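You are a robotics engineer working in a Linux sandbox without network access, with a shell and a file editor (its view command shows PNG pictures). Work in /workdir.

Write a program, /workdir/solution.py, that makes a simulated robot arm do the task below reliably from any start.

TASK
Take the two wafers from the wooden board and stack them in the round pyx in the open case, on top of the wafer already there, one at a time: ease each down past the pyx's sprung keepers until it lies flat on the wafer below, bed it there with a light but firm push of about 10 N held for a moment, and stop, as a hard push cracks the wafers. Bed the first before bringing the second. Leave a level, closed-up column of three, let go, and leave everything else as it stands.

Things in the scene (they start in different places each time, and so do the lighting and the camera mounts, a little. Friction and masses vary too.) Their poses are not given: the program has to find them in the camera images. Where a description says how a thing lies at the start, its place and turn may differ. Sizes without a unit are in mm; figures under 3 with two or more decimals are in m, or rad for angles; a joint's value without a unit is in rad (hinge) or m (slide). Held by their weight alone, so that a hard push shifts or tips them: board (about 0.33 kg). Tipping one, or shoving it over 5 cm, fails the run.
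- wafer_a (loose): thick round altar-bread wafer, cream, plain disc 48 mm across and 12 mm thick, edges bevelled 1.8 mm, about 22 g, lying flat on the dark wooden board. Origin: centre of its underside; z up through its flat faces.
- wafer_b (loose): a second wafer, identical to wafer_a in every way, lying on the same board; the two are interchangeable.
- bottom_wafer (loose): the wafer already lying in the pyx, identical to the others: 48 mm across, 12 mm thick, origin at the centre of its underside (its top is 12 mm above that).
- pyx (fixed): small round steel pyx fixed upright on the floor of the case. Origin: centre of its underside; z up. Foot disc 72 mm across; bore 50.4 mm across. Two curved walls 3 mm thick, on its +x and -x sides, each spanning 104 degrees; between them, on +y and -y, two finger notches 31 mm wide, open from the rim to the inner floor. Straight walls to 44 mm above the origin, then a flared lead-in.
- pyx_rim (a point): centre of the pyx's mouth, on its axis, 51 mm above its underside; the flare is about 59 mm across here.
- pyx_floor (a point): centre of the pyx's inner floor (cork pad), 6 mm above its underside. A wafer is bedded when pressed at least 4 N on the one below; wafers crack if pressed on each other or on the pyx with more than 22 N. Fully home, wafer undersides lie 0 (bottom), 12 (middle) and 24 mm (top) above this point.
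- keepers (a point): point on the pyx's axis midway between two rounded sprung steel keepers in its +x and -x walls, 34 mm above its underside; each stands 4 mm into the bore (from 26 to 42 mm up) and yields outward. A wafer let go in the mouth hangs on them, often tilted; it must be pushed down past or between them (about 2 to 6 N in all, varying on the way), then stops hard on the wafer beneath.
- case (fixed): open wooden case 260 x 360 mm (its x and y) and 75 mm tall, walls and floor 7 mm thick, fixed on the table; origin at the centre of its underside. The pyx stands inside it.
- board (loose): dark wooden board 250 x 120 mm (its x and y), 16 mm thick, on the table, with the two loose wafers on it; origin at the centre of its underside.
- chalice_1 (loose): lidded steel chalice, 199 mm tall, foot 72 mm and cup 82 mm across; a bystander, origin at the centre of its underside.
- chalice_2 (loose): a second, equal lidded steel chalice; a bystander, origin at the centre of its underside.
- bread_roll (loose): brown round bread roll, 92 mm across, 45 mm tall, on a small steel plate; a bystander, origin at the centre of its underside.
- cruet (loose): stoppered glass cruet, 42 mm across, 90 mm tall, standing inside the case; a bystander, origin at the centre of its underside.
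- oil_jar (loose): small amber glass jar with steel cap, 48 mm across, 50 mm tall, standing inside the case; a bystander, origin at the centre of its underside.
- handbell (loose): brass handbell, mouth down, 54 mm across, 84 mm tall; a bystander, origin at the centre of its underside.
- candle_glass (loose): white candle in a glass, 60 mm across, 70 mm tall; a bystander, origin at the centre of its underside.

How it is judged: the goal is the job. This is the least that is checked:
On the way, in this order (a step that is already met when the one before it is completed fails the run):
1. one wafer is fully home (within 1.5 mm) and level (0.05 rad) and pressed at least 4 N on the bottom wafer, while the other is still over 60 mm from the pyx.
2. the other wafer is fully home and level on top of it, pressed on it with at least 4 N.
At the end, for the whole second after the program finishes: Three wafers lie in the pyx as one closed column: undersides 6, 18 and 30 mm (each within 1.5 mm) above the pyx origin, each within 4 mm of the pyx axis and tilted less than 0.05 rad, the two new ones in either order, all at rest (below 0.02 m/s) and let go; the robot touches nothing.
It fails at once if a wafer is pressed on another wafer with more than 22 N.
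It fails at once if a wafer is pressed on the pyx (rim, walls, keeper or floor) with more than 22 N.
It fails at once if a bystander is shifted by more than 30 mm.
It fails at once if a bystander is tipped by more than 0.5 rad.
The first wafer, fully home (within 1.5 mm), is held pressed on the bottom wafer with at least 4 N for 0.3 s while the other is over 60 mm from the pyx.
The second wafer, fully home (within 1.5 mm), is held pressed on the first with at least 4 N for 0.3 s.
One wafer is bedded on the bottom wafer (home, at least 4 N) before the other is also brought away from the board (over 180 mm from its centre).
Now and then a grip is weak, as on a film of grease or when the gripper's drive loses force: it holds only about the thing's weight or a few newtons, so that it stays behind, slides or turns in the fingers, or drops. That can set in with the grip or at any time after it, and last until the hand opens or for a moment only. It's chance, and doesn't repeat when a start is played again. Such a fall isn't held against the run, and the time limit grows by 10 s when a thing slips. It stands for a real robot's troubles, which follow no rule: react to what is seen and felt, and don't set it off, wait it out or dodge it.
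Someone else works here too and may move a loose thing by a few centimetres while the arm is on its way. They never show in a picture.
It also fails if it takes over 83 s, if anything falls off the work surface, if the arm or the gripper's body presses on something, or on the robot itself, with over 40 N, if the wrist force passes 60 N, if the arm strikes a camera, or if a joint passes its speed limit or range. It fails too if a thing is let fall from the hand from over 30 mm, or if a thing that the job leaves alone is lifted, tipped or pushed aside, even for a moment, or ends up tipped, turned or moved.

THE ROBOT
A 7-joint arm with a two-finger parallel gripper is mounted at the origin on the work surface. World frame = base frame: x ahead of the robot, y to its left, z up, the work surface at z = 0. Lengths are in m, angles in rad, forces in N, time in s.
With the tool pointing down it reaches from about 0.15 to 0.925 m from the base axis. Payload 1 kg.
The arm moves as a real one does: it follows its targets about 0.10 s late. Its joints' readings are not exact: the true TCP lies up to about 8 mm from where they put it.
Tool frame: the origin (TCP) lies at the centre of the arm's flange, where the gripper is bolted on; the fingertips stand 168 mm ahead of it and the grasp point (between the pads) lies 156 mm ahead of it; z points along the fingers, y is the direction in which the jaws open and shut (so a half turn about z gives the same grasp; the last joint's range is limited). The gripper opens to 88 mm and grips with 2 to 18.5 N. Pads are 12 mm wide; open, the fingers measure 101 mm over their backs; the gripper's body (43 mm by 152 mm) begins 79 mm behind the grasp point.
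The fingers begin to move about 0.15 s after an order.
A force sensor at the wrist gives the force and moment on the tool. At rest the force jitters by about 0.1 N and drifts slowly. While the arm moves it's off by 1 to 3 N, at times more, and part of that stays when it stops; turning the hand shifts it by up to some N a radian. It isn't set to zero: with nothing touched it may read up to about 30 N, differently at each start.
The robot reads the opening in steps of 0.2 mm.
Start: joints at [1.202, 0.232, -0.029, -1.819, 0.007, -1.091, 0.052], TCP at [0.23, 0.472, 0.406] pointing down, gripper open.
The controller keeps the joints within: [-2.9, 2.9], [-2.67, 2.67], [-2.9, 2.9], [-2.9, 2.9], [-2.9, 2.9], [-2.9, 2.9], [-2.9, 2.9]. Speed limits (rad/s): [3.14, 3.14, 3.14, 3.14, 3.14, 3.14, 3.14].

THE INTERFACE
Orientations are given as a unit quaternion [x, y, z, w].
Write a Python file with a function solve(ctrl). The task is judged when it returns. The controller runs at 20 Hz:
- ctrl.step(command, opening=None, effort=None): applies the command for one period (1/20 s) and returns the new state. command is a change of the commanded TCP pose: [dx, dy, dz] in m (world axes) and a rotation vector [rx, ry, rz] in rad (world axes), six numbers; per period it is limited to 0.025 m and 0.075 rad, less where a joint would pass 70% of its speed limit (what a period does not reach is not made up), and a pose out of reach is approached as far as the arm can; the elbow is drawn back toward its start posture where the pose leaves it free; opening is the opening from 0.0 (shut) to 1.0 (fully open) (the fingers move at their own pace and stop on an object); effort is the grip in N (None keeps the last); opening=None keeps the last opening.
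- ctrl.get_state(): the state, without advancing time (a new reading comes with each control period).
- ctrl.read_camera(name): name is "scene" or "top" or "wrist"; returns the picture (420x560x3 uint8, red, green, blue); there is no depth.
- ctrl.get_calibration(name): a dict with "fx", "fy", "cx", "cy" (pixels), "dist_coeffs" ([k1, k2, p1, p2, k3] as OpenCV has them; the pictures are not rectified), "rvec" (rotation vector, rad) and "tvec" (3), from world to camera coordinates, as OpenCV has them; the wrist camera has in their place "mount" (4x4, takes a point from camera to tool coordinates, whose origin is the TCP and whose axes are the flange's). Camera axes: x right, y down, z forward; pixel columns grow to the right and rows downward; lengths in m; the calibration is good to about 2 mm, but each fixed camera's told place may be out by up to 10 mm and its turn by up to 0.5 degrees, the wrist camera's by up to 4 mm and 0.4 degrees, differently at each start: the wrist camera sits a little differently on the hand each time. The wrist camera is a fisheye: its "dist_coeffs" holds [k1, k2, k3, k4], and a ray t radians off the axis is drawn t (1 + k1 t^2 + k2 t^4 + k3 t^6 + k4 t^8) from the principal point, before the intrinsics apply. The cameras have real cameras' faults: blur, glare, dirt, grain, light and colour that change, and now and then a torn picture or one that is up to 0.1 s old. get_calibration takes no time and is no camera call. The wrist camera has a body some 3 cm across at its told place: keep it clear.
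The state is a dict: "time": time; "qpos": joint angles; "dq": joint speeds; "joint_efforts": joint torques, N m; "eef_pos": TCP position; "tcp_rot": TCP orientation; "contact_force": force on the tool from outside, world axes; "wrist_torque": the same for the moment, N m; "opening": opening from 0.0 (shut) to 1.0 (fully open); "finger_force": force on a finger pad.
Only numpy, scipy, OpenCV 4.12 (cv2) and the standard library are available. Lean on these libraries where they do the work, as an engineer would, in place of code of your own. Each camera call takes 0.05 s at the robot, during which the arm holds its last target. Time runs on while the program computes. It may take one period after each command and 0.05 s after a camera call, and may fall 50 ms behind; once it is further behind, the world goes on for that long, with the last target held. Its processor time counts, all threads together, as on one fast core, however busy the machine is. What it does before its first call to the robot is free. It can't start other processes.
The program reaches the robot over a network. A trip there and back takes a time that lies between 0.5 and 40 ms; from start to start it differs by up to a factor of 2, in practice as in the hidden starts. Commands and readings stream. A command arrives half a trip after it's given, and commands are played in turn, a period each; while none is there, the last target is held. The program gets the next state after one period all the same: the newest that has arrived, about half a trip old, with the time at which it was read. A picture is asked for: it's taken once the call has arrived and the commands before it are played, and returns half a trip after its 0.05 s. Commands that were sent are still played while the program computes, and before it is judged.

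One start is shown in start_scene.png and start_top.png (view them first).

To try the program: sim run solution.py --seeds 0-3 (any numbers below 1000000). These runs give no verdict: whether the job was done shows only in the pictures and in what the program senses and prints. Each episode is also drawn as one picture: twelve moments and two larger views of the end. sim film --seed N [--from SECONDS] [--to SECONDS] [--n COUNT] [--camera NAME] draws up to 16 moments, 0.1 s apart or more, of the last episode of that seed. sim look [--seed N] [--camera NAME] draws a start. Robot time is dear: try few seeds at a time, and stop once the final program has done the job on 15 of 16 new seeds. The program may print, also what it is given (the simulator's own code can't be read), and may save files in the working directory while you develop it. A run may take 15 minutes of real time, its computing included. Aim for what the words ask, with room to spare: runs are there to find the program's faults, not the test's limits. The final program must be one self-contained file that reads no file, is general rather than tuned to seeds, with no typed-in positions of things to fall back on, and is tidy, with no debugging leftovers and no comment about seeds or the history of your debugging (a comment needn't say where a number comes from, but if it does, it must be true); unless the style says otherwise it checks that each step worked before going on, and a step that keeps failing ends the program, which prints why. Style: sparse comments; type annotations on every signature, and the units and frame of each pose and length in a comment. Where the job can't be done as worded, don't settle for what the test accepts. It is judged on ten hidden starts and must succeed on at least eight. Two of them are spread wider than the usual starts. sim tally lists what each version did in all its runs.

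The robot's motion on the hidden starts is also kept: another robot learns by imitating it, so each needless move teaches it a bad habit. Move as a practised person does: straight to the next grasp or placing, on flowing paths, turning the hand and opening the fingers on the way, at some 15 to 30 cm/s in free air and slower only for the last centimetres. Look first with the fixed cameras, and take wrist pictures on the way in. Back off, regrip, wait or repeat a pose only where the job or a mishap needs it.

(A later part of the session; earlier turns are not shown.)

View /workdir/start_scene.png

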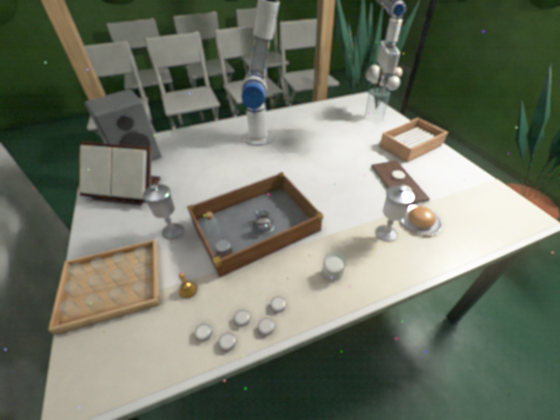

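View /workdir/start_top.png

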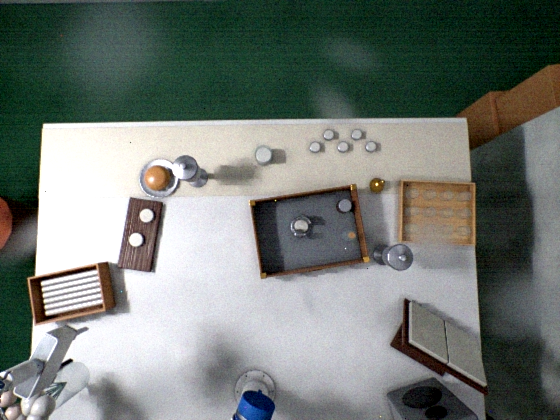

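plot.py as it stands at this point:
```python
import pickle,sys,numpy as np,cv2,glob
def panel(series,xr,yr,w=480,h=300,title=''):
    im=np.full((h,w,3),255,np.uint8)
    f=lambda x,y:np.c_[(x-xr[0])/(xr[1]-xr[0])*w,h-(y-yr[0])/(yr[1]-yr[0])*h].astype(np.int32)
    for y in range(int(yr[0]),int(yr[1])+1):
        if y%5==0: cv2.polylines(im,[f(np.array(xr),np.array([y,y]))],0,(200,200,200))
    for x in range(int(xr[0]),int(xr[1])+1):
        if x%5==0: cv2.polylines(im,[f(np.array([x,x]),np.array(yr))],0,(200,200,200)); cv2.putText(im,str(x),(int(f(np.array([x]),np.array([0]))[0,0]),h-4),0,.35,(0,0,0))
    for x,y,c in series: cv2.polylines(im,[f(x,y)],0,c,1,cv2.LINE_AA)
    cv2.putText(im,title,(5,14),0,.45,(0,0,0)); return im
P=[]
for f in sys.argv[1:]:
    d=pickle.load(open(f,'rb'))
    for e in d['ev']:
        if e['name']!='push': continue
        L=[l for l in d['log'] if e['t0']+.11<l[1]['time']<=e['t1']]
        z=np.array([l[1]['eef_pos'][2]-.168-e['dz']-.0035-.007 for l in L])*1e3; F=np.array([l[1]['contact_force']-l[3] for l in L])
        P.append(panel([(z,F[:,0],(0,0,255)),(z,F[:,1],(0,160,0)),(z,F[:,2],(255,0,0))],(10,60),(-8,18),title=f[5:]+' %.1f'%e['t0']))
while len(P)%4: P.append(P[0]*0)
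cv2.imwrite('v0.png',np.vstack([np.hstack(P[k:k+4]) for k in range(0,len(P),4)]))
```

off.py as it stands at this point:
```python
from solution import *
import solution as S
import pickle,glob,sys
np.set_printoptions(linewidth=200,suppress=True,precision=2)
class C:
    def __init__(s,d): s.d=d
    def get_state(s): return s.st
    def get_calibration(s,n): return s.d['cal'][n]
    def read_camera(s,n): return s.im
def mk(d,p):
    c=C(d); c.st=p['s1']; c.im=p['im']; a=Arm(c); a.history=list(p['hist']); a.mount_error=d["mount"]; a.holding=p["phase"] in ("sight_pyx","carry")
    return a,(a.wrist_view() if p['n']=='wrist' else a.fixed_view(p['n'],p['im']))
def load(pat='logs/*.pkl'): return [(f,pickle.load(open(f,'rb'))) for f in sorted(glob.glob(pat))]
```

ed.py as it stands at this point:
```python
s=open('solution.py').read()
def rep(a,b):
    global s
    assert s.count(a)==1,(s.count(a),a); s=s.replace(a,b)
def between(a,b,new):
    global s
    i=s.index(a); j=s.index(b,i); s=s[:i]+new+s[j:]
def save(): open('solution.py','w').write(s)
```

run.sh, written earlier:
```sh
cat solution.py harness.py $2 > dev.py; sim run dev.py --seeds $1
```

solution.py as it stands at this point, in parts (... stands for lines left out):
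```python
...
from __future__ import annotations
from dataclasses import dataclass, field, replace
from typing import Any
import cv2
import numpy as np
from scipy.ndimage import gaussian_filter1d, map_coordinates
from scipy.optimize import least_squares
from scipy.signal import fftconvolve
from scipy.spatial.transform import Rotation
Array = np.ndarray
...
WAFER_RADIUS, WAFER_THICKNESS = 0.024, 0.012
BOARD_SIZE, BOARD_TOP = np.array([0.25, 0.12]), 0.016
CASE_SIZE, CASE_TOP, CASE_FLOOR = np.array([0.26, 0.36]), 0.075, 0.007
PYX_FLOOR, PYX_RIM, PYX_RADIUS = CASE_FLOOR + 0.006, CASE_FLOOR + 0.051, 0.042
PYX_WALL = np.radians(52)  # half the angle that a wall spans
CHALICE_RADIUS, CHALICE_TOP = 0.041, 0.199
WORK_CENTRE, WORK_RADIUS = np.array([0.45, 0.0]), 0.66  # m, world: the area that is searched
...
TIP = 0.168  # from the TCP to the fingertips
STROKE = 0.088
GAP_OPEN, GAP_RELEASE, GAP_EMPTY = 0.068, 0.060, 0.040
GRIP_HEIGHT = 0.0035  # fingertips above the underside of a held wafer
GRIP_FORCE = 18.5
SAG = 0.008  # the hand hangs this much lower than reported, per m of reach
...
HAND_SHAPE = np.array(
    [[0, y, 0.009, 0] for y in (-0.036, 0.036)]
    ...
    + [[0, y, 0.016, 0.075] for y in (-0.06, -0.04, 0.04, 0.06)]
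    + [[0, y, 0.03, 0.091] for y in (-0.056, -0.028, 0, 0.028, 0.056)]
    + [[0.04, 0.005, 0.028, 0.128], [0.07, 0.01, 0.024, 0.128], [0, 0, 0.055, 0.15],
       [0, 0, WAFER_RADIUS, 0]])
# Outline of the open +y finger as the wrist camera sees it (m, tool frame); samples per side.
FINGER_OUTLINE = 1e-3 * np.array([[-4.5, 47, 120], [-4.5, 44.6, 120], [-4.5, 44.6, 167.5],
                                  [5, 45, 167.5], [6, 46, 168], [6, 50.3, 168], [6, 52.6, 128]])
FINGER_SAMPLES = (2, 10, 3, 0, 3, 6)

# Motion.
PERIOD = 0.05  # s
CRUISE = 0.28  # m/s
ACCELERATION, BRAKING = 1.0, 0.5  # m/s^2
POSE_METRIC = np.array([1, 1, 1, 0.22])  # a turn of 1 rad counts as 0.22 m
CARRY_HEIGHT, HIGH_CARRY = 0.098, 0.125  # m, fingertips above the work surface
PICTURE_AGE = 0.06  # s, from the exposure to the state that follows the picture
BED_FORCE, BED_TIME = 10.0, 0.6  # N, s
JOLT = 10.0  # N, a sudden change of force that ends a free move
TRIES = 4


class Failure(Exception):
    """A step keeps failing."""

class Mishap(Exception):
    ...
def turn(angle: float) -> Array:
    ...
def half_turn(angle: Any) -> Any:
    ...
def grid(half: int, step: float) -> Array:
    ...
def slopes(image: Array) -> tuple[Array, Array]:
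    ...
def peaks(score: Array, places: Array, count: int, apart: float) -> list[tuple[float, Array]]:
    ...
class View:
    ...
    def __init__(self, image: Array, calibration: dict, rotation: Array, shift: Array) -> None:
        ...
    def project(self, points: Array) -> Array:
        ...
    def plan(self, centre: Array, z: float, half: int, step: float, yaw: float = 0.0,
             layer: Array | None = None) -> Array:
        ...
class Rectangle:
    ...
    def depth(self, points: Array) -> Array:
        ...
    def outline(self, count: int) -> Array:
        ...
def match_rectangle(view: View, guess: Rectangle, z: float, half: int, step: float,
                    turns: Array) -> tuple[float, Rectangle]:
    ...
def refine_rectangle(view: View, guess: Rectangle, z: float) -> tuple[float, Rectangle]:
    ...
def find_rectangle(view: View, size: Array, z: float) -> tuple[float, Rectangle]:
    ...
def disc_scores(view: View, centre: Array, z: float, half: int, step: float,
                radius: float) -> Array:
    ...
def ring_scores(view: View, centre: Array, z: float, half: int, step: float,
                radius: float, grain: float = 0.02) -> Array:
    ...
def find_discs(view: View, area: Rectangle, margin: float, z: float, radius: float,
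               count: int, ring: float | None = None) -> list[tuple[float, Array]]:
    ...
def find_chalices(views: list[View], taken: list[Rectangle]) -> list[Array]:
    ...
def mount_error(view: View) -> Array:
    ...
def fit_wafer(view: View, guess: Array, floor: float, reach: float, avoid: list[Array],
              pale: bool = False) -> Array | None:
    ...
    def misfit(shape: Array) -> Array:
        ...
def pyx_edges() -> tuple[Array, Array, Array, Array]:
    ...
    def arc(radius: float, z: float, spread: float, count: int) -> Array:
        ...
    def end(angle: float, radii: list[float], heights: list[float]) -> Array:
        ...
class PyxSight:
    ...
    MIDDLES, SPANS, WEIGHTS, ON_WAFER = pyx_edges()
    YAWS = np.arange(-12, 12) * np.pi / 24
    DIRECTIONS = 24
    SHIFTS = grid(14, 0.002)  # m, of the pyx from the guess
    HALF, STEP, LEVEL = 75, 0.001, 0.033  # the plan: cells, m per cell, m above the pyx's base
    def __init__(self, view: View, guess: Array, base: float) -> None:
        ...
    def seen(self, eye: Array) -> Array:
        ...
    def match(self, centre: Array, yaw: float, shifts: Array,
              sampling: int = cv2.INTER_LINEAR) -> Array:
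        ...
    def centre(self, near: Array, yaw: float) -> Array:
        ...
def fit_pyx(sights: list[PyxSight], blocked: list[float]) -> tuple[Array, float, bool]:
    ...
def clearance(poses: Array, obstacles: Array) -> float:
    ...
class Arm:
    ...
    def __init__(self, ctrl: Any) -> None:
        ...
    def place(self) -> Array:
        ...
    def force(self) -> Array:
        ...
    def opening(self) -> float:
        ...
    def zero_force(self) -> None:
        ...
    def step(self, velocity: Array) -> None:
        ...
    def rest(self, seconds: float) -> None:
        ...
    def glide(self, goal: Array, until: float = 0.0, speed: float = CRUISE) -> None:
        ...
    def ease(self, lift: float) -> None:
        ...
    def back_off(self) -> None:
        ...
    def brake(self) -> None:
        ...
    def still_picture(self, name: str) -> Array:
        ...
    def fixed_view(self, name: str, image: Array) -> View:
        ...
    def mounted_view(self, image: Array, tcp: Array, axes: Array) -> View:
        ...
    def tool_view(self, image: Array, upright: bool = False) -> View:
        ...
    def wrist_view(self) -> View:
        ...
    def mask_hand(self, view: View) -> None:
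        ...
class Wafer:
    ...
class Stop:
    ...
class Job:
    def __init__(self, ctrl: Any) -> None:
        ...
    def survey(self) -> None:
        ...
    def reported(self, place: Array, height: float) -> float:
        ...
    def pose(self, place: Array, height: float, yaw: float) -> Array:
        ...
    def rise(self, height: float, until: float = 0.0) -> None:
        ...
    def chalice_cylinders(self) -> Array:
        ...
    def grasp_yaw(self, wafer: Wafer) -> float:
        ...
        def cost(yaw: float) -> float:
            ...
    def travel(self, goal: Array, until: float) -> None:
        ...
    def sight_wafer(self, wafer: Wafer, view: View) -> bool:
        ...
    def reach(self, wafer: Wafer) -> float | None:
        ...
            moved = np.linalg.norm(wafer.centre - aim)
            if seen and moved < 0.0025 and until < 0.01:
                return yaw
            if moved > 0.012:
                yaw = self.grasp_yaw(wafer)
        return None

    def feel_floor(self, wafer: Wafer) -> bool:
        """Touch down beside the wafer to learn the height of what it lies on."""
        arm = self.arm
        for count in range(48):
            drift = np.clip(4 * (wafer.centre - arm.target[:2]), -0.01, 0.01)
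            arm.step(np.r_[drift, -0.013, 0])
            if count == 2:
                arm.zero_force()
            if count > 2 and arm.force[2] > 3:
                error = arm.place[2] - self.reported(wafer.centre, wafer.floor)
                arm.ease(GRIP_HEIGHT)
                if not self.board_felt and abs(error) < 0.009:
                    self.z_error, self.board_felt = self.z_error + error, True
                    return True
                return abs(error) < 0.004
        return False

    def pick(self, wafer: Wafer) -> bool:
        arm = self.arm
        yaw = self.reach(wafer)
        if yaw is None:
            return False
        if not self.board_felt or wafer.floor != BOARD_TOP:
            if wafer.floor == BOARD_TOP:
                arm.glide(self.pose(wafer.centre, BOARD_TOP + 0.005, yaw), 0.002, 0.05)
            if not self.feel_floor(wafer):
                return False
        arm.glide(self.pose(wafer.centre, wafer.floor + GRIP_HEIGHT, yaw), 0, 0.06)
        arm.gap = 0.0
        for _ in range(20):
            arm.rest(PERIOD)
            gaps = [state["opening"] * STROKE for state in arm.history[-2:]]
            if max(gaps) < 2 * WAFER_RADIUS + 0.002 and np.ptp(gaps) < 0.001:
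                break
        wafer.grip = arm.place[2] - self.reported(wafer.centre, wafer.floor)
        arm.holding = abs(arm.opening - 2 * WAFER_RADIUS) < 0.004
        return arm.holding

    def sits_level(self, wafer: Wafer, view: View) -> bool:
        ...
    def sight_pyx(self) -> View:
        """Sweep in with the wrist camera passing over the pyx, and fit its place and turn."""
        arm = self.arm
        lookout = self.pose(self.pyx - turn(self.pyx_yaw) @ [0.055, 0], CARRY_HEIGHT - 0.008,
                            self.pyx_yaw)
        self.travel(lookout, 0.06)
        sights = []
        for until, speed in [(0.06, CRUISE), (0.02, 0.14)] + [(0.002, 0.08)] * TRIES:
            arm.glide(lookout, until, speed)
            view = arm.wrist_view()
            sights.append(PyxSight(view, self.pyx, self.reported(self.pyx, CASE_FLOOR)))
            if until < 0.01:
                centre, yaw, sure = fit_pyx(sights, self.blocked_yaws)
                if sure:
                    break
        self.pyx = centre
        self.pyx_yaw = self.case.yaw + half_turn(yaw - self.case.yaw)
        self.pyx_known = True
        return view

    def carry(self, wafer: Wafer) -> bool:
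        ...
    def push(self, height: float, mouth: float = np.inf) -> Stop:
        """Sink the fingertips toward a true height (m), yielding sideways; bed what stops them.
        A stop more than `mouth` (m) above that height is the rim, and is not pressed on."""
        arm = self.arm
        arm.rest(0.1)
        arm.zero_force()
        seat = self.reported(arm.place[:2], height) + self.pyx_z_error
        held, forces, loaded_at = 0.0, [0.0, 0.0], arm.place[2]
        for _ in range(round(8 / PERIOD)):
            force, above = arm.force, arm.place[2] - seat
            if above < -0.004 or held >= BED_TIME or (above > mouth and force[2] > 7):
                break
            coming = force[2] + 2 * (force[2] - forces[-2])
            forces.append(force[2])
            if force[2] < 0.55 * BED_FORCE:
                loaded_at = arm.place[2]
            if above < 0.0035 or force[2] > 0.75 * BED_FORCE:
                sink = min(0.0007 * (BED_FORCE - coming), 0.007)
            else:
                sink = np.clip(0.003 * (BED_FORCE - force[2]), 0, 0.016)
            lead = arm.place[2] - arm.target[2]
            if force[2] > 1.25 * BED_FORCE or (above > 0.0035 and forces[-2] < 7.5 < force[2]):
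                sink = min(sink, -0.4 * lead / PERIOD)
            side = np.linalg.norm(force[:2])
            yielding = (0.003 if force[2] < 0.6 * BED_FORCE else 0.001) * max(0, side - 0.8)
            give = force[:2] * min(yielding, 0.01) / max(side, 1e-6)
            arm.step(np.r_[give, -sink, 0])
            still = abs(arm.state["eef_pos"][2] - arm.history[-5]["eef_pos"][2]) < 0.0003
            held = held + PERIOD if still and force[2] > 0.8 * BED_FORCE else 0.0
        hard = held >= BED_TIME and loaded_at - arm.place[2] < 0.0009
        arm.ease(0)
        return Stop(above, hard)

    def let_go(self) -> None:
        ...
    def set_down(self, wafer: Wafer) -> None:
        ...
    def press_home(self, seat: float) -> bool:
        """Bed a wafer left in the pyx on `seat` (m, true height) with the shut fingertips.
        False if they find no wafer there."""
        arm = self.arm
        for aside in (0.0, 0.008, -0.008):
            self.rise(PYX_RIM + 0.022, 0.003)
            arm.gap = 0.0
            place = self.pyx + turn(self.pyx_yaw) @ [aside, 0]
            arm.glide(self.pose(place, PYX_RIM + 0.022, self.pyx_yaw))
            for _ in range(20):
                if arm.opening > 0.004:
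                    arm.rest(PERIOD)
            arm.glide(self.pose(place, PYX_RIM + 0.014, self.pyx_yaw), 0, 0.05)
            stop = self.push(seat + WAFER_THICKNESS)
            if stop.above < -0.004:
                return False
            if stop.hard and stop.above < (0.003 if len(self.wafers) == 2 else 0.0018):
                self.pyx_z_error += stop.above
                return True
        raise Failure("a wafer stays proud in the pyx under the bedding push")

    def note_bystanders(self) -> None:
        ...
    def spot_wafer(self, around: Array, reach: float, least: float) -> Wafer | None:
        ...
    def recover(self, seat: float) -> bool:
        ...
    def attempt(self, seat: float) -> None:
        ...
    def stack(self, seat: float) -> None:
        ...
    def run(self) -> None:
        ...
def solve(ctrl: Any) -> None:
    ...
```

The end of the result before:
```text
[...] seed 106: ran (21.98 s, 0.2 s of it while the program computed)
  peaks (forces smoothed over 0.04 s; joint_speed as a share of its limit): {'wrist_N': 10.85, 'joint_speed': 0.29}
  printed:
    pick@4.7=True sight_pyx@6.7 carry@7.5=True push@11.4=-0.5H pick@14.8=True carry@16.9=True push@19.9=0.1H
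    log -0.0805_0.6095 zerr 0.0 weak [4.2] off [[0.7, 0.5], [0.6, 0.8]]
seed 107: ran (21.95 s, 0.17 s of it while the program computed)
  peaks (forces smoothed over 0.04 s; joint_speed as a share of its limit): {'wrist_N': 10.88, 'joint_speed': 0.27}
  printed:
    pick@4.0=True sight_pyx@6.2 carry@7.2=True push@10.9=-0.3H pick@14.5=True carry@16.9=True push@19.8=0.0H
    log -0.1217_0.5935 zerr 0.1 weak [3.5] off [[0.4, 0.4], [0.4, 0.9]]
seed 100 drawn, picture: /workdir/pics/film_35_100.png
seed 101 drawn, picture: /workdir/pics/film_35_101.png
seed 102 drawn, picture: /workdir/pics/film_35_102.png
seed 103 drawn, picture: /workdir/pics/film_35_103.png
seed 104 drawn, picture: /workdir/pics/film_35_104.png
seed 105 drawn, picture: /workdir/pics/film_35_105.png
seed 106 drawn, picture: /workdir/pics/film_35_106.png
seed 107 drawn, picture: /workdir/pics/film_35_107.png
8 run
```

```bash
cd /workdir; python3 plot.py logs/*.pkl; python3 - <<'E'
from off import *
d=pickle.load(open('logs/-0.0931_0.5863.pkl','rb'))
I=[p['im'][150:300,200:350] for p in d['pics'] if p['n']=='wrist' and 1.5<p['s1']['time']<8]
while len(I)%5: I.append(I[0]*0)
cv2.imwrite('v1.png',cv2.resize(np.vstack([np.hstack(I[k:k+5]) for k in range(0,len(I),5)])[:,:,::-1],None,fx=2.5,fy=2.5))
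for t,s,ph,f0 in d['log'][::3]:
    if 9<s['time']<15.5: print(ph,'%.2f'%s['time'],(t[:3]*1e3).round(1),((s['eef_pos']-[0,0,.168])*1e3).round(1),(s['contact_force']-f0).round(1),round(s['opening']*88,1))
E
```

View /workdir/v0.png

View /workdir/v1.png

```text
push 9.03 [ 433.5 -175.8   52. ] [ 434.2 -175.9   55. ] [0.6 0.2 4. ] 45.3
push 9.18 [ 433.6 -175.8   49.6] [ 434.3 -175.9   52.4] [ 1.6 -0.2  3.6] 45.3
push 9.33 [ 433.9 -175.9   47.2] [ 434.3 -175.8   49.7] [ 1.7 -0.4  2. ] 45.3
push 9.48 [ 434.3 -175.9   44.8] [ 434.3 -175.7   46.9] [ 1.3 -0.4  1.7] 45.3
push 9.63 [ 434.5 -176.    42.4] [ 434.4 -175.7   44.5] [ 1.  -0.5  2.1] 45.3
push 9.78 [ 434.8 -176.    40. ] [ 434.5 -175.7   42. ] [ 1.2 -0.5  1.7] 45.3
push 9.93 [ 434.9 -176.    37.6] [ 434.7 -175.7   39.5] [ 1.7 -0.2  0.3] 45.3
push 10.08 [ 435.3 -176.    35.2] [ 434.9 -175.7   37.1] [ 1.5 -0.3 -0.3] 45.3
push 10.23 [ 435.3 -176.    34.7] [ 435.1 -175.9   36.2] [-2.7  2.8 14.1] 45.5
push 10.38 [ 435.  -175.7   35.8] [ 435.1 -175.8   36.2] [-0.8  1.3  7.6] 45.5
push 10.53 [ 435.  -175.6   35.5] [ 435.1 -175.8   36.2] [-1.4  1.5 10.8] 45.5
push 10.68 [ 434.9 -175.5   35.4] [ 435.1 -175.7   36.3] [-0.4  0.8  7. ] 45.5
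push 10.83 [ 434.8 -175.5   35.8] [ 435.1 -175.7   36.2] [-0.9  1.2  9.5] 45.5
push 10.98 [ 434.8 -175.5   35. ] [ 435.  -175.7   36.3] [-0.6  0.9  8.7] 45.5
push 11.13 [ 434.8 -175.4   35.8] [ 435.  -175.7   36.3] [-0.4  0.7  7.5] 45.5
push 11.28 [ 434.8 -175.4   35.5] [ 435.  -175.7   36.2] [-1.1  1.1 10.6] 45.5
push 11.43 [ 434.7 -175.3   35.4] [ 435.  -175.7   36.3] [-0.3  0.4  6.6] 45.5
push 11.58 [ 434.7 -175.3   35.7] [ 435.  -175.7   36.2] [-1.1  0.9  9.6] 45.5
push 11.73 [ 434.7 -175.3   34.9] [ 434.9 -175.6   36.3] [-0.7  0.6  8.2] 45.5
push 11.88 [ 434.6 -175.2   35.8] [ 434.9 -175.6   36.3] [-0.4  0.3  7.4] 45.5
push 12.03 [ 434.6 -175.2   35.5] [ 434.9 -175.7   36.3] [-1.   0.7  9.9] 45.5
push 12.18 [ 434.6 -175.2   35.5] [ 434.9 -175.6   36.3] [-0.2  0.   6.6] 45.5
push 12.33 [ 434.6 -175.2   35.7] [ 434.9 -175.7   36.3] [-0.7  0.7  9.1] 45.5
push 12.48 [ 434.5 -175.2   34.8] [ 434.9 -175.6   36.3] [-0.4  0.3  8.2] 45.5
push 12.63 [ 434.5 -175.2   35.7] [ 434.9 -175.6   36.3] [-0.3  0.2  7.5] 45.5
push 12.78 [ 434.5 -175.2   35.4] [ 434.9 -175.6   36.3] [-0.6  0.7  9.4] 45.5
push 12.93 [ 434.5 -175.1   35.5] [ 434.9 -175.6   36.3] [-0.3  0.2  7.2] 45.5
push 13.08 [ 434.5 -175.1   35.6] [ 434.9 -175.7   36.3] [-0.5  0.4  8.5] 45.5
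push 13.23 [ 434.5 -175.1   34.8] [ 434.9 -175.6   36.3] [-0.4  0.6  8.3] 45.5
push 13.38 [ 434.5 -175.1   35.6] [ 434.9 -175.6   36.3] [-0.3  0.5  7.8] 45.5
push 13.53 [ 434.5 -175.1   35.5] [ 434.9 -175.6   36.3] [-0.5  0.4  8.6] 45.5
push 13.68 [ 434.5 -175.1   35.4] [ 434.9 -175.6   36.3] [0.  0.4 7.5] 45.5
push 13.83 [ 434.5 -175.1   35.6] [ 434.9 -175.6   36.3] [-0.7  0.6  8.6] 45.5
push 13.98 [ 434.5 -175.1   34.8] [ 434.9 -175.6   36.3] [-0.2  0.7  8.5] 45.5
push 14.13 [ 434.5 -175.1   35.6] [ 434.9 -175.6   36.3] [-0.3  0.5  8. ] 45.5
push 14.28 [ 434.5 -175.1   35.5] [ 434.9 -175.6   36.3] [-0.4  0.6  8.6] 45.5
push 14.43 [ 434.5 -175.1   35.4] [ 434.9 -175.6   36.3] [-0.3  0.3  7.4] 45.5
push 14.58 [ 434.5 -175.1   35.5] [ 434.9 -175.6   36.3] [-0.6  0.4  8.7] 45.5
push 14.73 [ 434.5 -175.1   35.3] [ 434.9 -175.6   36.3] [-0.5  0.5  8.1] 45.5
push 14.88 [ 434.5 -175.1   35.3] [ 434.9 -175.6   36.2] [-0.6  0.5  9.2] 45.5
push 15.03 [ 434.4 -175.1   35.4] [ 434.9 -175.6   36.2] [-0.4  0.5  8.8] 45.5
push 15.18 [ 434.4 -175.1   35.1] [ 434.9 -175.6   36.3] [-0.6  0.6  9.7] 45.5
push 15.33 [ 434.4 -175.1   35.3] [ 434.9 -175.6   36.2] [-0.6  0.7  9.3] 45.5
let_go 15.48 [ 434.4 -175.1   36.2] [ 434.8 -175.6   36.4] [ 0.6 -0.3  3.8] 45.5
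```

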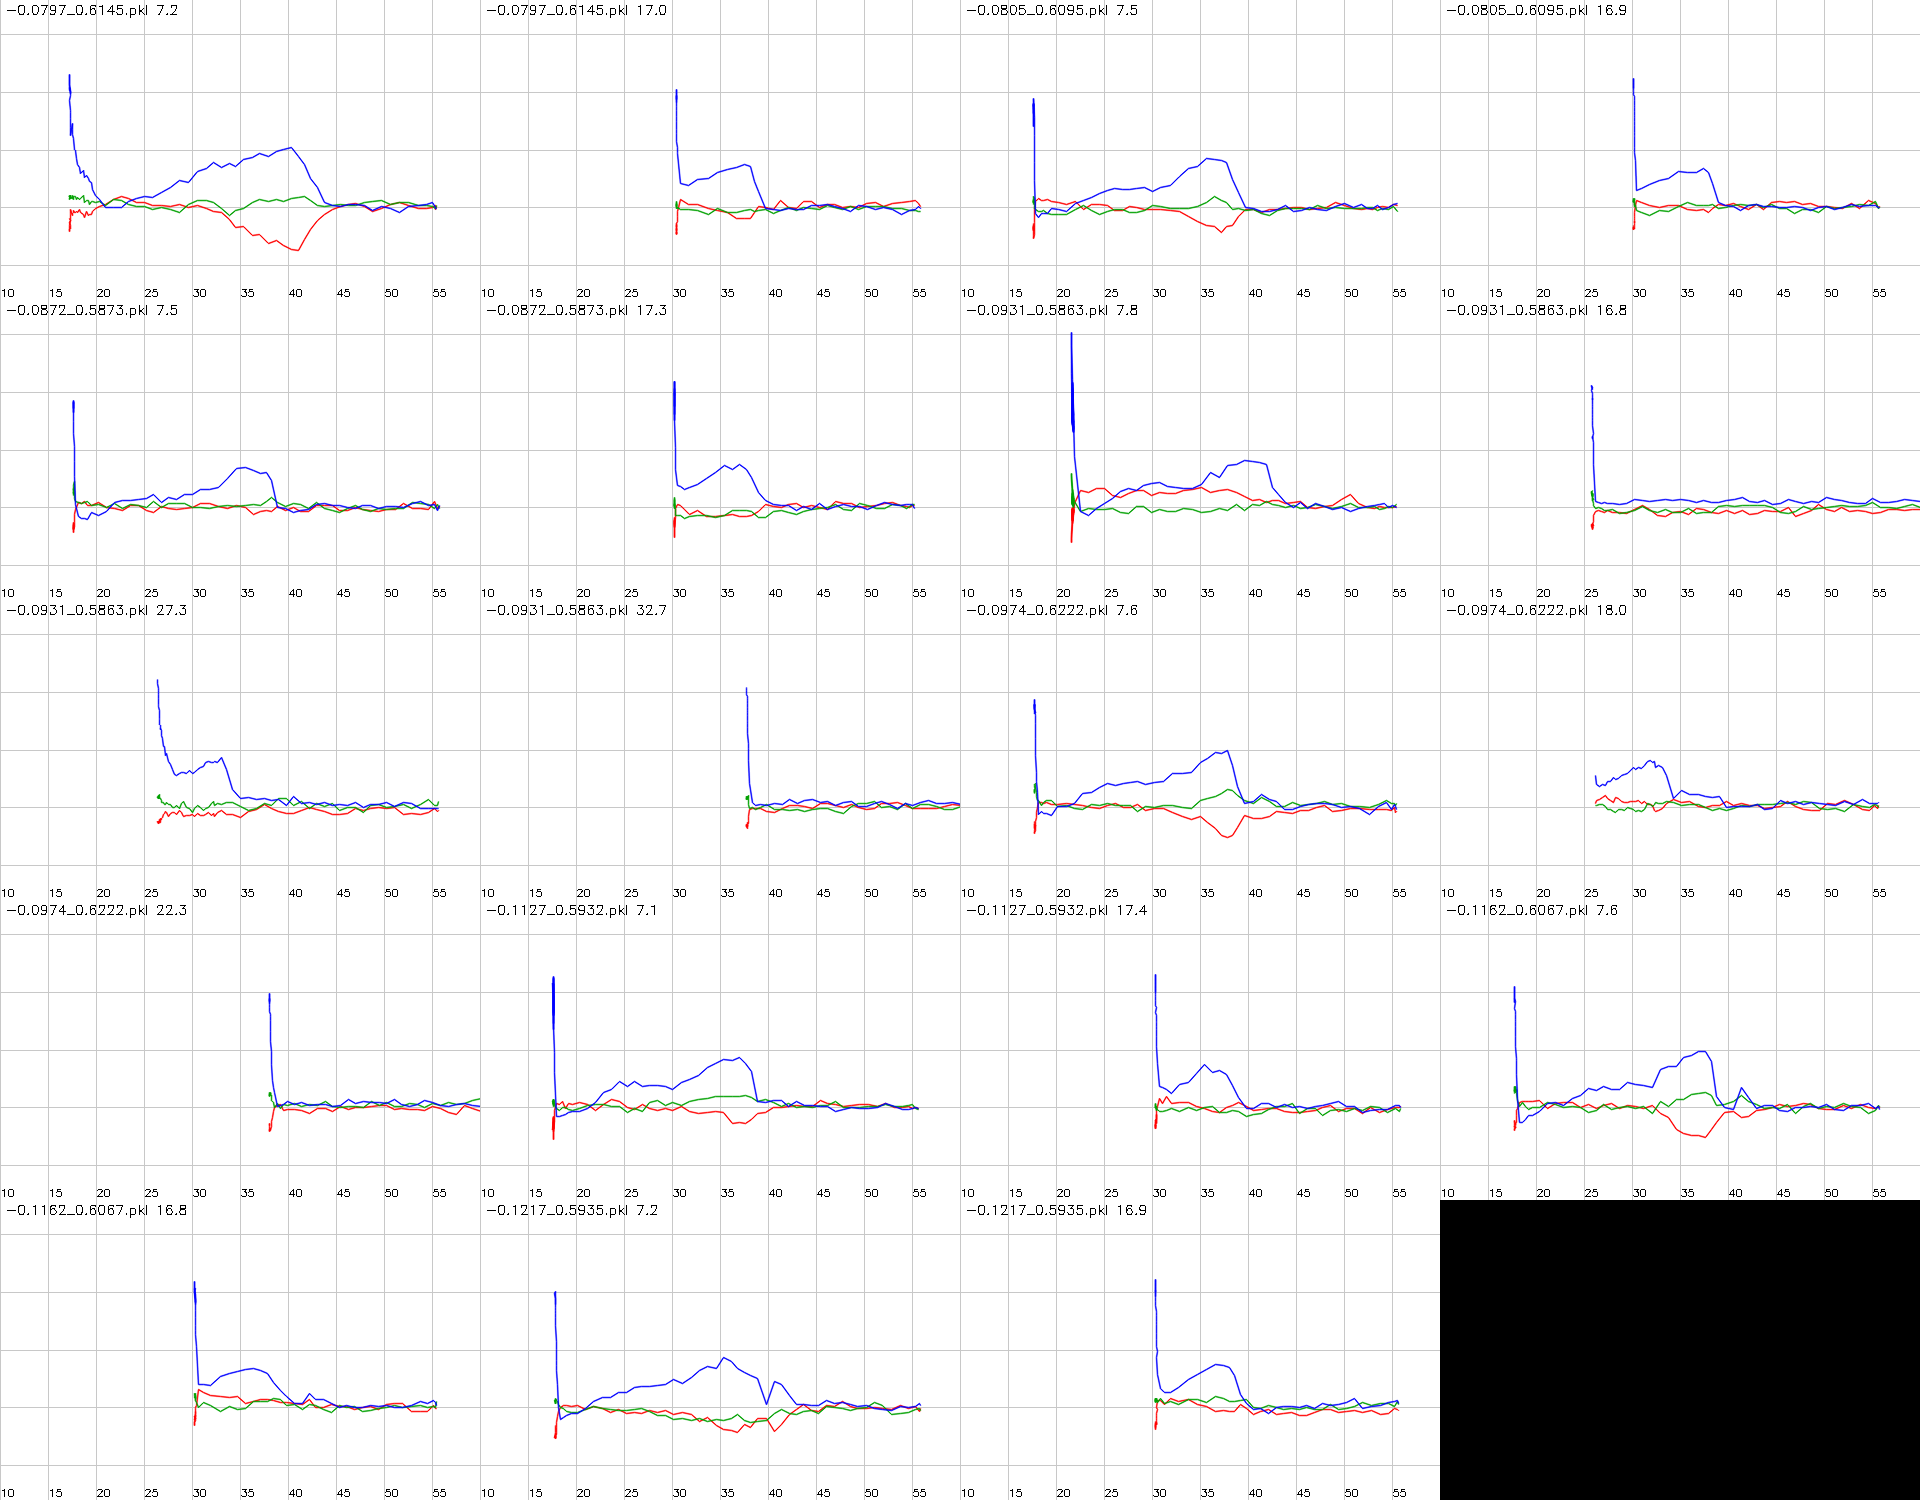

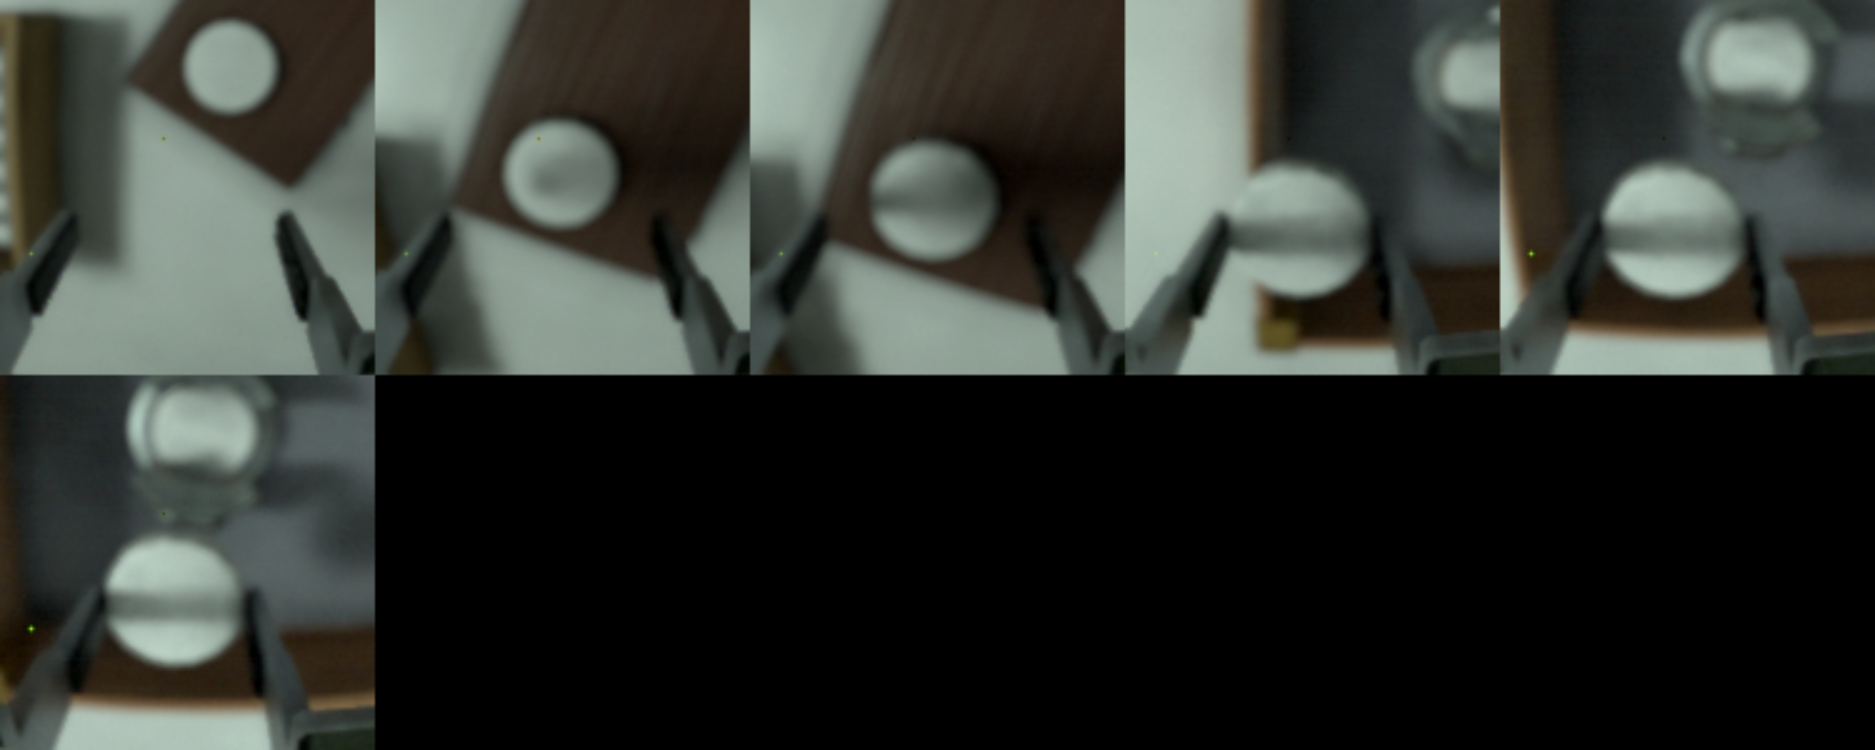

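```bash
cd /workdir; cat > e13.py <<'E'
from off import *
for f,d in load():
    for k,e in enumerate([e for e in d['ev'] if e['name']=='push' and e['r'][-1]=='H']):
        L=[l for l in d['log'] if e['t0']+.11<l[1]['time']<=e['t1']]
        if L[0][1]['opening']<.4: continue
        z=np.array([l[1]['eef_pos'][2]-.168-e['dz']-.0105 for l in L])*1e3; R=turn(e['yaw']); aim=e['pyx']-R@e['off']
        P=np.array([(l[1]['eef_pos'][:2]-aim)@R for l in L])*1e3; F=np.array([(l[1]['contact_force']-l[3])[:2]@R for l in L])
        at=lambda h:np.argmin(abs(z-h))
        print(f[5:-4],k,'start',P[0],'z45',P[at(45)],'z31',P[at(31)],'end',P[-1],'F37',F[(z<39)&(z>34)].mean(0),'off',e['off']*1e3)
d=pickle.load(open('logs/-0.1127_0.5932.pkl','rb'))
print(np.array([(l[1]['contact_force']-l[3])[2] for l in d['log'] if 9.7<l[1]['time']<11.8]).round(1))
E
python3 e13.py
```

```text
-0.0797_0.6145 0 start [0.22 0.29] z45 [0.11 0.12] z31 [-2.6   0.72] end [-2.4   1.17] F37 [-2.3   0.42] off [0.09 1.  ]
-0.0797_0.6145 1 start [0.65 0.48] z45 [0.11 0.16] z31 [-0.03  0.06] end [-0.13  0.16] F37 [-0.67 -0.25] off [0.4  1.08]
-0.0805_0.6095 0 start [0.62 0.55] z45 [0.05 0.15] z31 [-0.63  0.  ] end [-1.02  0.05] F37 [-1.65 -0.26] off [0.66 0.47]
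-0.0805_0.6095 1 start [ 0.01 -0.39] z45 [0.08 0.17] z31 [0.14 0.22] end [0.13 0.26] F37 [-0.15  0.13] off [0.63 0.83]
-0.0872_0.5873 0 start [ 0.26 -0.2 ] z45 [0.14 0.08] z31 [0.13 0.06] end [0.02 0.55] F37 [-0.01  0.41] off [-0.03  1.11]
-0.0872_0.5873 1 start [0.2  0.05] z45 [0.19 0.1 ] z31 [-0.03 -0.04] end [ 0.02 -0.05] F37 [-0.77 -0.23] off [0.98 0.54]
-0.0931_0.5863 0 start [0.52 0.33] z45 [0.41 0.15] z31 [0.84 0.27] end [1.35 0.4 ] F37 [1.52 0.05] off [2.95 0.48]
-0.0931_0.5863 2 start [-0.04  0.18] z45 [0.11 0.24] z31 [0.16 0.06] end [0.25 0.26] F37 [-0.28  0.08] off [0.64 0.71]
-0.0974_0.6222 0 start [0.19 0.14] z45 [0.1 0.1] z31 [-1.06  0.45] end [-1.47  1.31] F37 [-1.8   0.83] off [0.44 0.85]
-0.1127_0.5932 0 start [0.36 0.18] z45 [0.11 0.14] z31 [-0.28  0.27] end [-0.73  0.35] F37 [-1.12  0.6 ] off [0.47 0.66]
-0.1127_0.5932 1 start [ 0.17 -0.16] z45 [0.12 0.2 ] z31 [0.28 0.25] end [0.35 0.29] F37 [-0.03 -0.22] off [0.23 0.49]
-0.1162_0.6067 0 start [ 0.38 -0.07] z45 [0.12 0.1 ] z31 [-0.78  0.77] end [-1.26  1.6 ] F37 [-1.83  1.36] off [0.52 0.26]
-0.1162_0.6067 1 start [0.13 0.03] z45 [0.15 0.12] z31 [0.6  0.14] end [0.73 0.13] F37 [0.72 0.2 ] off [0.24 0.49]
-0.1217_0.5935 0 start [ 0.5  -0.12] z45 [0.26 0.09] z31 [-1.19  0.18] end [-2.09  0.7 ] F37 [-1.96  0.13] off [0.43 0.39]
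-0.1217_0.5935 1 start [0.34 0.04] z45 [0.2  0.11] z31 [0.36 0.13] end [0.44 0.19] F37 [0.28 0.62] off [0.38 0.92]
[-0.7 -0.7  3.   4.7  7.   8.5  9.7  9.7  7.8  6.8  7.5  9.2 10.8  9.8  8.   7.3  8.5 10.4 11.2  9.5  8.   7.9  9.4 10.8 10.7  9.4  8.   8.6  9.9 11.3 10.   8.8  8.2  9.3 10.6 11.4  9.6  8.2  8.4
  9.7 10.4  3.7]
```

```bash
cd /workdir; python3 - <<'E'
from ed import *
between("        held, forces, loaded_at","        hard = held",'''        slow_below, loaded_at = seat + 0.0035, arm.place[2]
        held, forces = 0.0, [0.0, 0.0]
        for _ in range(round(8 / PERIOD)):
            force, z = arm.force, arm.place[2]
            if z < seat - OVERRUN or held >= BED_TIME or (z > seat + mouth and force[2] > 7):
                break
            short = BED_FORCE - force[2] - (force[2] - forces[-2])  # N, a moment from now
            forces.append(force[2])
            if force[2] < 0.55 * BED_FORCE:
                loaded_at = z
            if z < slow_below:
                sink = min(short * (0.0007 if short > 5 else 0.0004), 0.007)
            else:
                sink = np.clip(0.003 * (BED_FORCE - force[2]), 0, 0.016)
            if force[2] > (1.3 if z < slow_below else 0.75) * BED_FORCE:
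                # A stop met at speed: give back part of the target's lead on the hand.
                sink = min(sink, 0.4 * (arm.target[2] - z) / PERIOD)
                slow_below = max(slow_below, z + 0.001)
            side = np.linalg.norm(force[:2])
            yielding = (0.003 if force[2] < 0.6 * BED_FORCE else 0.001) * max(0, side - 0.8)
            arm.step(np.r_[force[:2] * min(yielding, 0.01) / max(side, 1e-6), -sink, 0])
            still = abs(arm.state["eef_pos"][2] - arm.history[-5]["eef_pos"][2]) < 0.0003
            held = held + PERIOD if still and force[2] > 0.8 * BED_FORCE else 0.0
        above = arm.place[2] - seat
''')
rep("if stop.above < -0.004:","if stop.above < -OVERRUN:")
rep("JOLT = 10.0","OVERRUN = 0.004  # m, past the seat, at which a push is given up\nJOLT = 10.0")
rep("        self.pyx = centre\n","        self.pyx = centre - turn(lookout[3]) @ PYX_SIGHT_BIAS\n")
rep("# Motion.","PYX_SIGHT_BIAS = np.array([0.001, -0.0005])  # m, along the hand's yaw and to its left\n\n# Motion.")
rep("FINGER_SAMPLES = (2, 10, 3, 0, 3, 6)\n\n","FINGER_SAMPLES = (2, 10, 3, 0, 3, 6)\n")
save()
E
mv logs/* old/; bash run.sh 108-113; python3 e13.py 2>/dev/null; python3 plot.py logs/*.pkl
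cat > e14.py <<'E'
from off import *
rows=[]
for f,d in load()[:4]:
    t=np.array([l[1]['time'] for l in d['log']]); P=np.array([l[1]['eef_pos'] for l in d['log']])-[0,0,.168]; v=np.linalg.norm(np.diff(P,axis=0),axis=1)/np.diff(t); F=np.array([(l[1]['contact_force']-l[3])[2]*(l[2] in('push','feel_floor','let_go')) for l in d['log']])
    im=np.full((330,1900,3),255,np.uint8)
    for y,c in((np.r_[0,v]*1000,(255,0,0)),(P[:,2]*1000,(0,150,0)),(F*20,(0,0,255)),(np.array([l[0][3] for l in d['log']])*100+150,(0,160,255))): cv2.polylines(im,[np.c_[t*85,320-y].astype(np.int32)],0,c,1,cv2.LINE_AA)
    for y in(0,100,200,300): cv2.line(im,(0,320-y),(1900,320-y),(210,210,210))
    for p in d['pics']: cv2.circle(im,(int(p['s1']['time']*85),325),3,(0,0,0),-1)
    rows.append(im)
cv2.imwrite('v1.png',np.vstack(rows))
E
python3 e14.py
```

View /workdir/v1.png

```text
seed 108: ran (21.97 s, 0.22 s of it while the program computed)
  peaks (forces smoothed over 0.04 s; joint_speed as a share of its limit): {'wrist_N': 11.91, 'joint_speed': 0.25}
  printed:
    pick@4.5=True sight_pyx@6.8 carry@7.7=True push@11.3=-0.2H pick@14.8=True carry@17.2=True push@19.9=0.0H
    log -0.1121_0.6230 zerr -0.0 weak [4.1] off [[0.1, 0.4], [2.0, 0.6]]
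seed 109: ran (22.6 s, 0.22 s of it while the program computed)
  peaks (forces smoothed over 0.04 s; joint_speed as a share of its limit): {'wrist_N': 10.67, 'joint_speed': 0.21}
  printed:
    pick@4.7=True sight_pyx@6.9 carry@7.5=True push@11.2=-0.2H pick@14.7=True carry@17.0=True push@20.5=-0.0H
    log -0.1410_0.5914 zerr 0.1 weak [4.3] off [[0.4, 0.5], [0.1, 0.6]]
seed 110: ran (27.83 s, 0.33 s of it while the program computed)
  peaks (forces smoothed over 0.04 s; joint_speed as a share of its limit): {'wrist_N': 10.78, 'joint_speed': 0.18}
  printed:
    At 11.4 s the wafer slid or tilted in the fingers on its way down.
    pick@4.2=True sight_pyx@7.0 carry@7.8=True push@11.2=-4.1s push@16.3=-0.5H press_home@16.3=True recover@16.3=True pick@20.1=True carry@22.8=True push@25.7=0.2H
    log -0.0828_0.5990 zerr 0.3 weak [3.8, 6.0, 6.5, 7.1, 7.6, 8.1, 8.6, 9.1] off [[0.7, 0.6], [0.1, 0.6]]
seed 111: ran (23.57 s, 0.43 s of it while the program computed)
  peaks (forces smoothed over 0.04 s; joint_speed as a share of its limit): {'wrist_N': 10.73, 'joint_speed': 0.25}
  printed:
    pick@4.3=True sight_pyx@7.2 carry@8.1=True push@11.7=-0.1H pick@15.8=True carry@18.7=True push@21.5=-0.0H
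    log -0.1041_0.6178 zerr -0.0 weak [3.9] off [[-0.1, 0.7], [0.2, 1.1]]
seed 112: ran (24.98 s, 0.18 s of it while the program computed)
  peaks (forces smoothed over 0.04 s; joint_speed as a share of its limit): {'wrist_N': 11.6, 'joint_speed': 0.21}
  printed:
    At 19.1 s the wafer slid or tilted in the fingers on its way down.
    pick@4.3=True sight_pyx@6.5 carry@7.3=True push@10.8=-0.4H pick@14.3=True carry@16.5=True push@18.8=3.8H push@23.1=-0.2H press_home@23.1=True recover@23.1=True
    log -0.1014_0.5920 zerr 0.1 weak [3.9] off [[0.4, 1.4], [0.2, 1.1]]
seed 113: ran (30.75 s, 0.23 s of it while the program computed)
  peaks (forces smoothed over 0.04 s; joint_speed as a share of its limit): {'wrist_N': 11.64, 'joint_speed': 0.27}
  printed:
    At 10.8 s the wafer slid or tilted in the fingers on its way down.
    At 24.8 s the wafer slid or tilted in the fingers on its way down.
    pick@4.2=True sight_pyx@6.5 carry@7.3=True push@10.5=2.1H push@15.6=-0.4H press_home@15.6=True recover@15.6=True pick@19.1=True carry@21.6=True push@24.5=-4.0s push@28.9=-0.1H press_home@28.9=True recover@28.9=True
    log -0.0742_0.6210 zerr 0.1 weak [3.7, 22.3, 22.8] off [[0.7, 0.7], [0.0, 0.6]]
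seed 108 drawn, picture: /workdir/pics/film_41_108.png
seed 109 drawn, picture: /workdir/pics/film_41_109.png
seed 110 drawn, picture: /workdir/pics/film_41_110.png
seed 111 drawn, picture: /workdir/pics/film_41_111.png
seed 112 drawn, picture: /workdir/pics/film_41_112.png
seed 113 drawn, picture: /workdir/pics/film_41_113.png
6 run
-0.0742_0.6210 0 start [0.37 0.4 ] z45 [0.04 0.13] z31 [0.45 0.13] end [1.29 0.01] F37 [ 0.75 -0.37] off [0.65 0.7 ]
-0.0828_0.5990 1 start [0.48 0.37] z45 [0.12 0.15] z31 [ 0.05 -0.02] end [-0.01  0.15] F37 [-0.59  0.37] off [0.12 0.64]
-0.1014_0.5920 0 start [0.39 0.27] z45 [0.03 0.16] z31 [0.22 0.2 ] end [ 0.35 -0.09] F37 [ 0.   -0.36] off [0.38 1.42]
-0.1014_0.5920 1 start [-0.    0.19] z45 [0.01 0.2 ] z31 [-0.    0.39] end [-0.12  0.45] F37 [-1.48  0.09] off [0.18 1.08]
-0.1041_0.6178 0 start [ 0.33 -0.28] z45 [0.16 0.07] z31 [-0.15 -0.18] end [-0.45  0.63] F37 [-0.64  0.21] off [-0.11  0.68]
-0.1041_0.6178 1 start [0.45 0.26] z45 [0.21 0.11] z31 [ 0.13 -0.06] end [ 0.2  -0.02] F37 [-0.25 -0.04] off [0.18 1.07]
-0.1121_0.6230 0 start [ 0.46 -0.19] z45 [0.16 0.11] z31 [ 0.16 -0.05] end [-0.07  0.89] F37 [-0.11  0.75] off [0.07 0.44]
-0.1121_0.6230 1 start [0.3  0.01] z45 [0.19 0.14] z31 [0.36 0.07] end [0.55 0.09] F37 [0.21 0.13] off [2.01 0.61]
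-0.1410_0.5914 0 start [0.07 0.85] z45 [0.07 0.07] z31 [0.23 0.13] end [0.6  0.41] F37 [0.17 0.04] off [0.4  0.47]
-0.1410_0.5914 1 start [0.44 0.71] z45 [-0.   -0.35] z31 [0.12 0.1 ] end [0.11 0.26] F37 [-0.48 -0.05] off [0.08 0.58]
```

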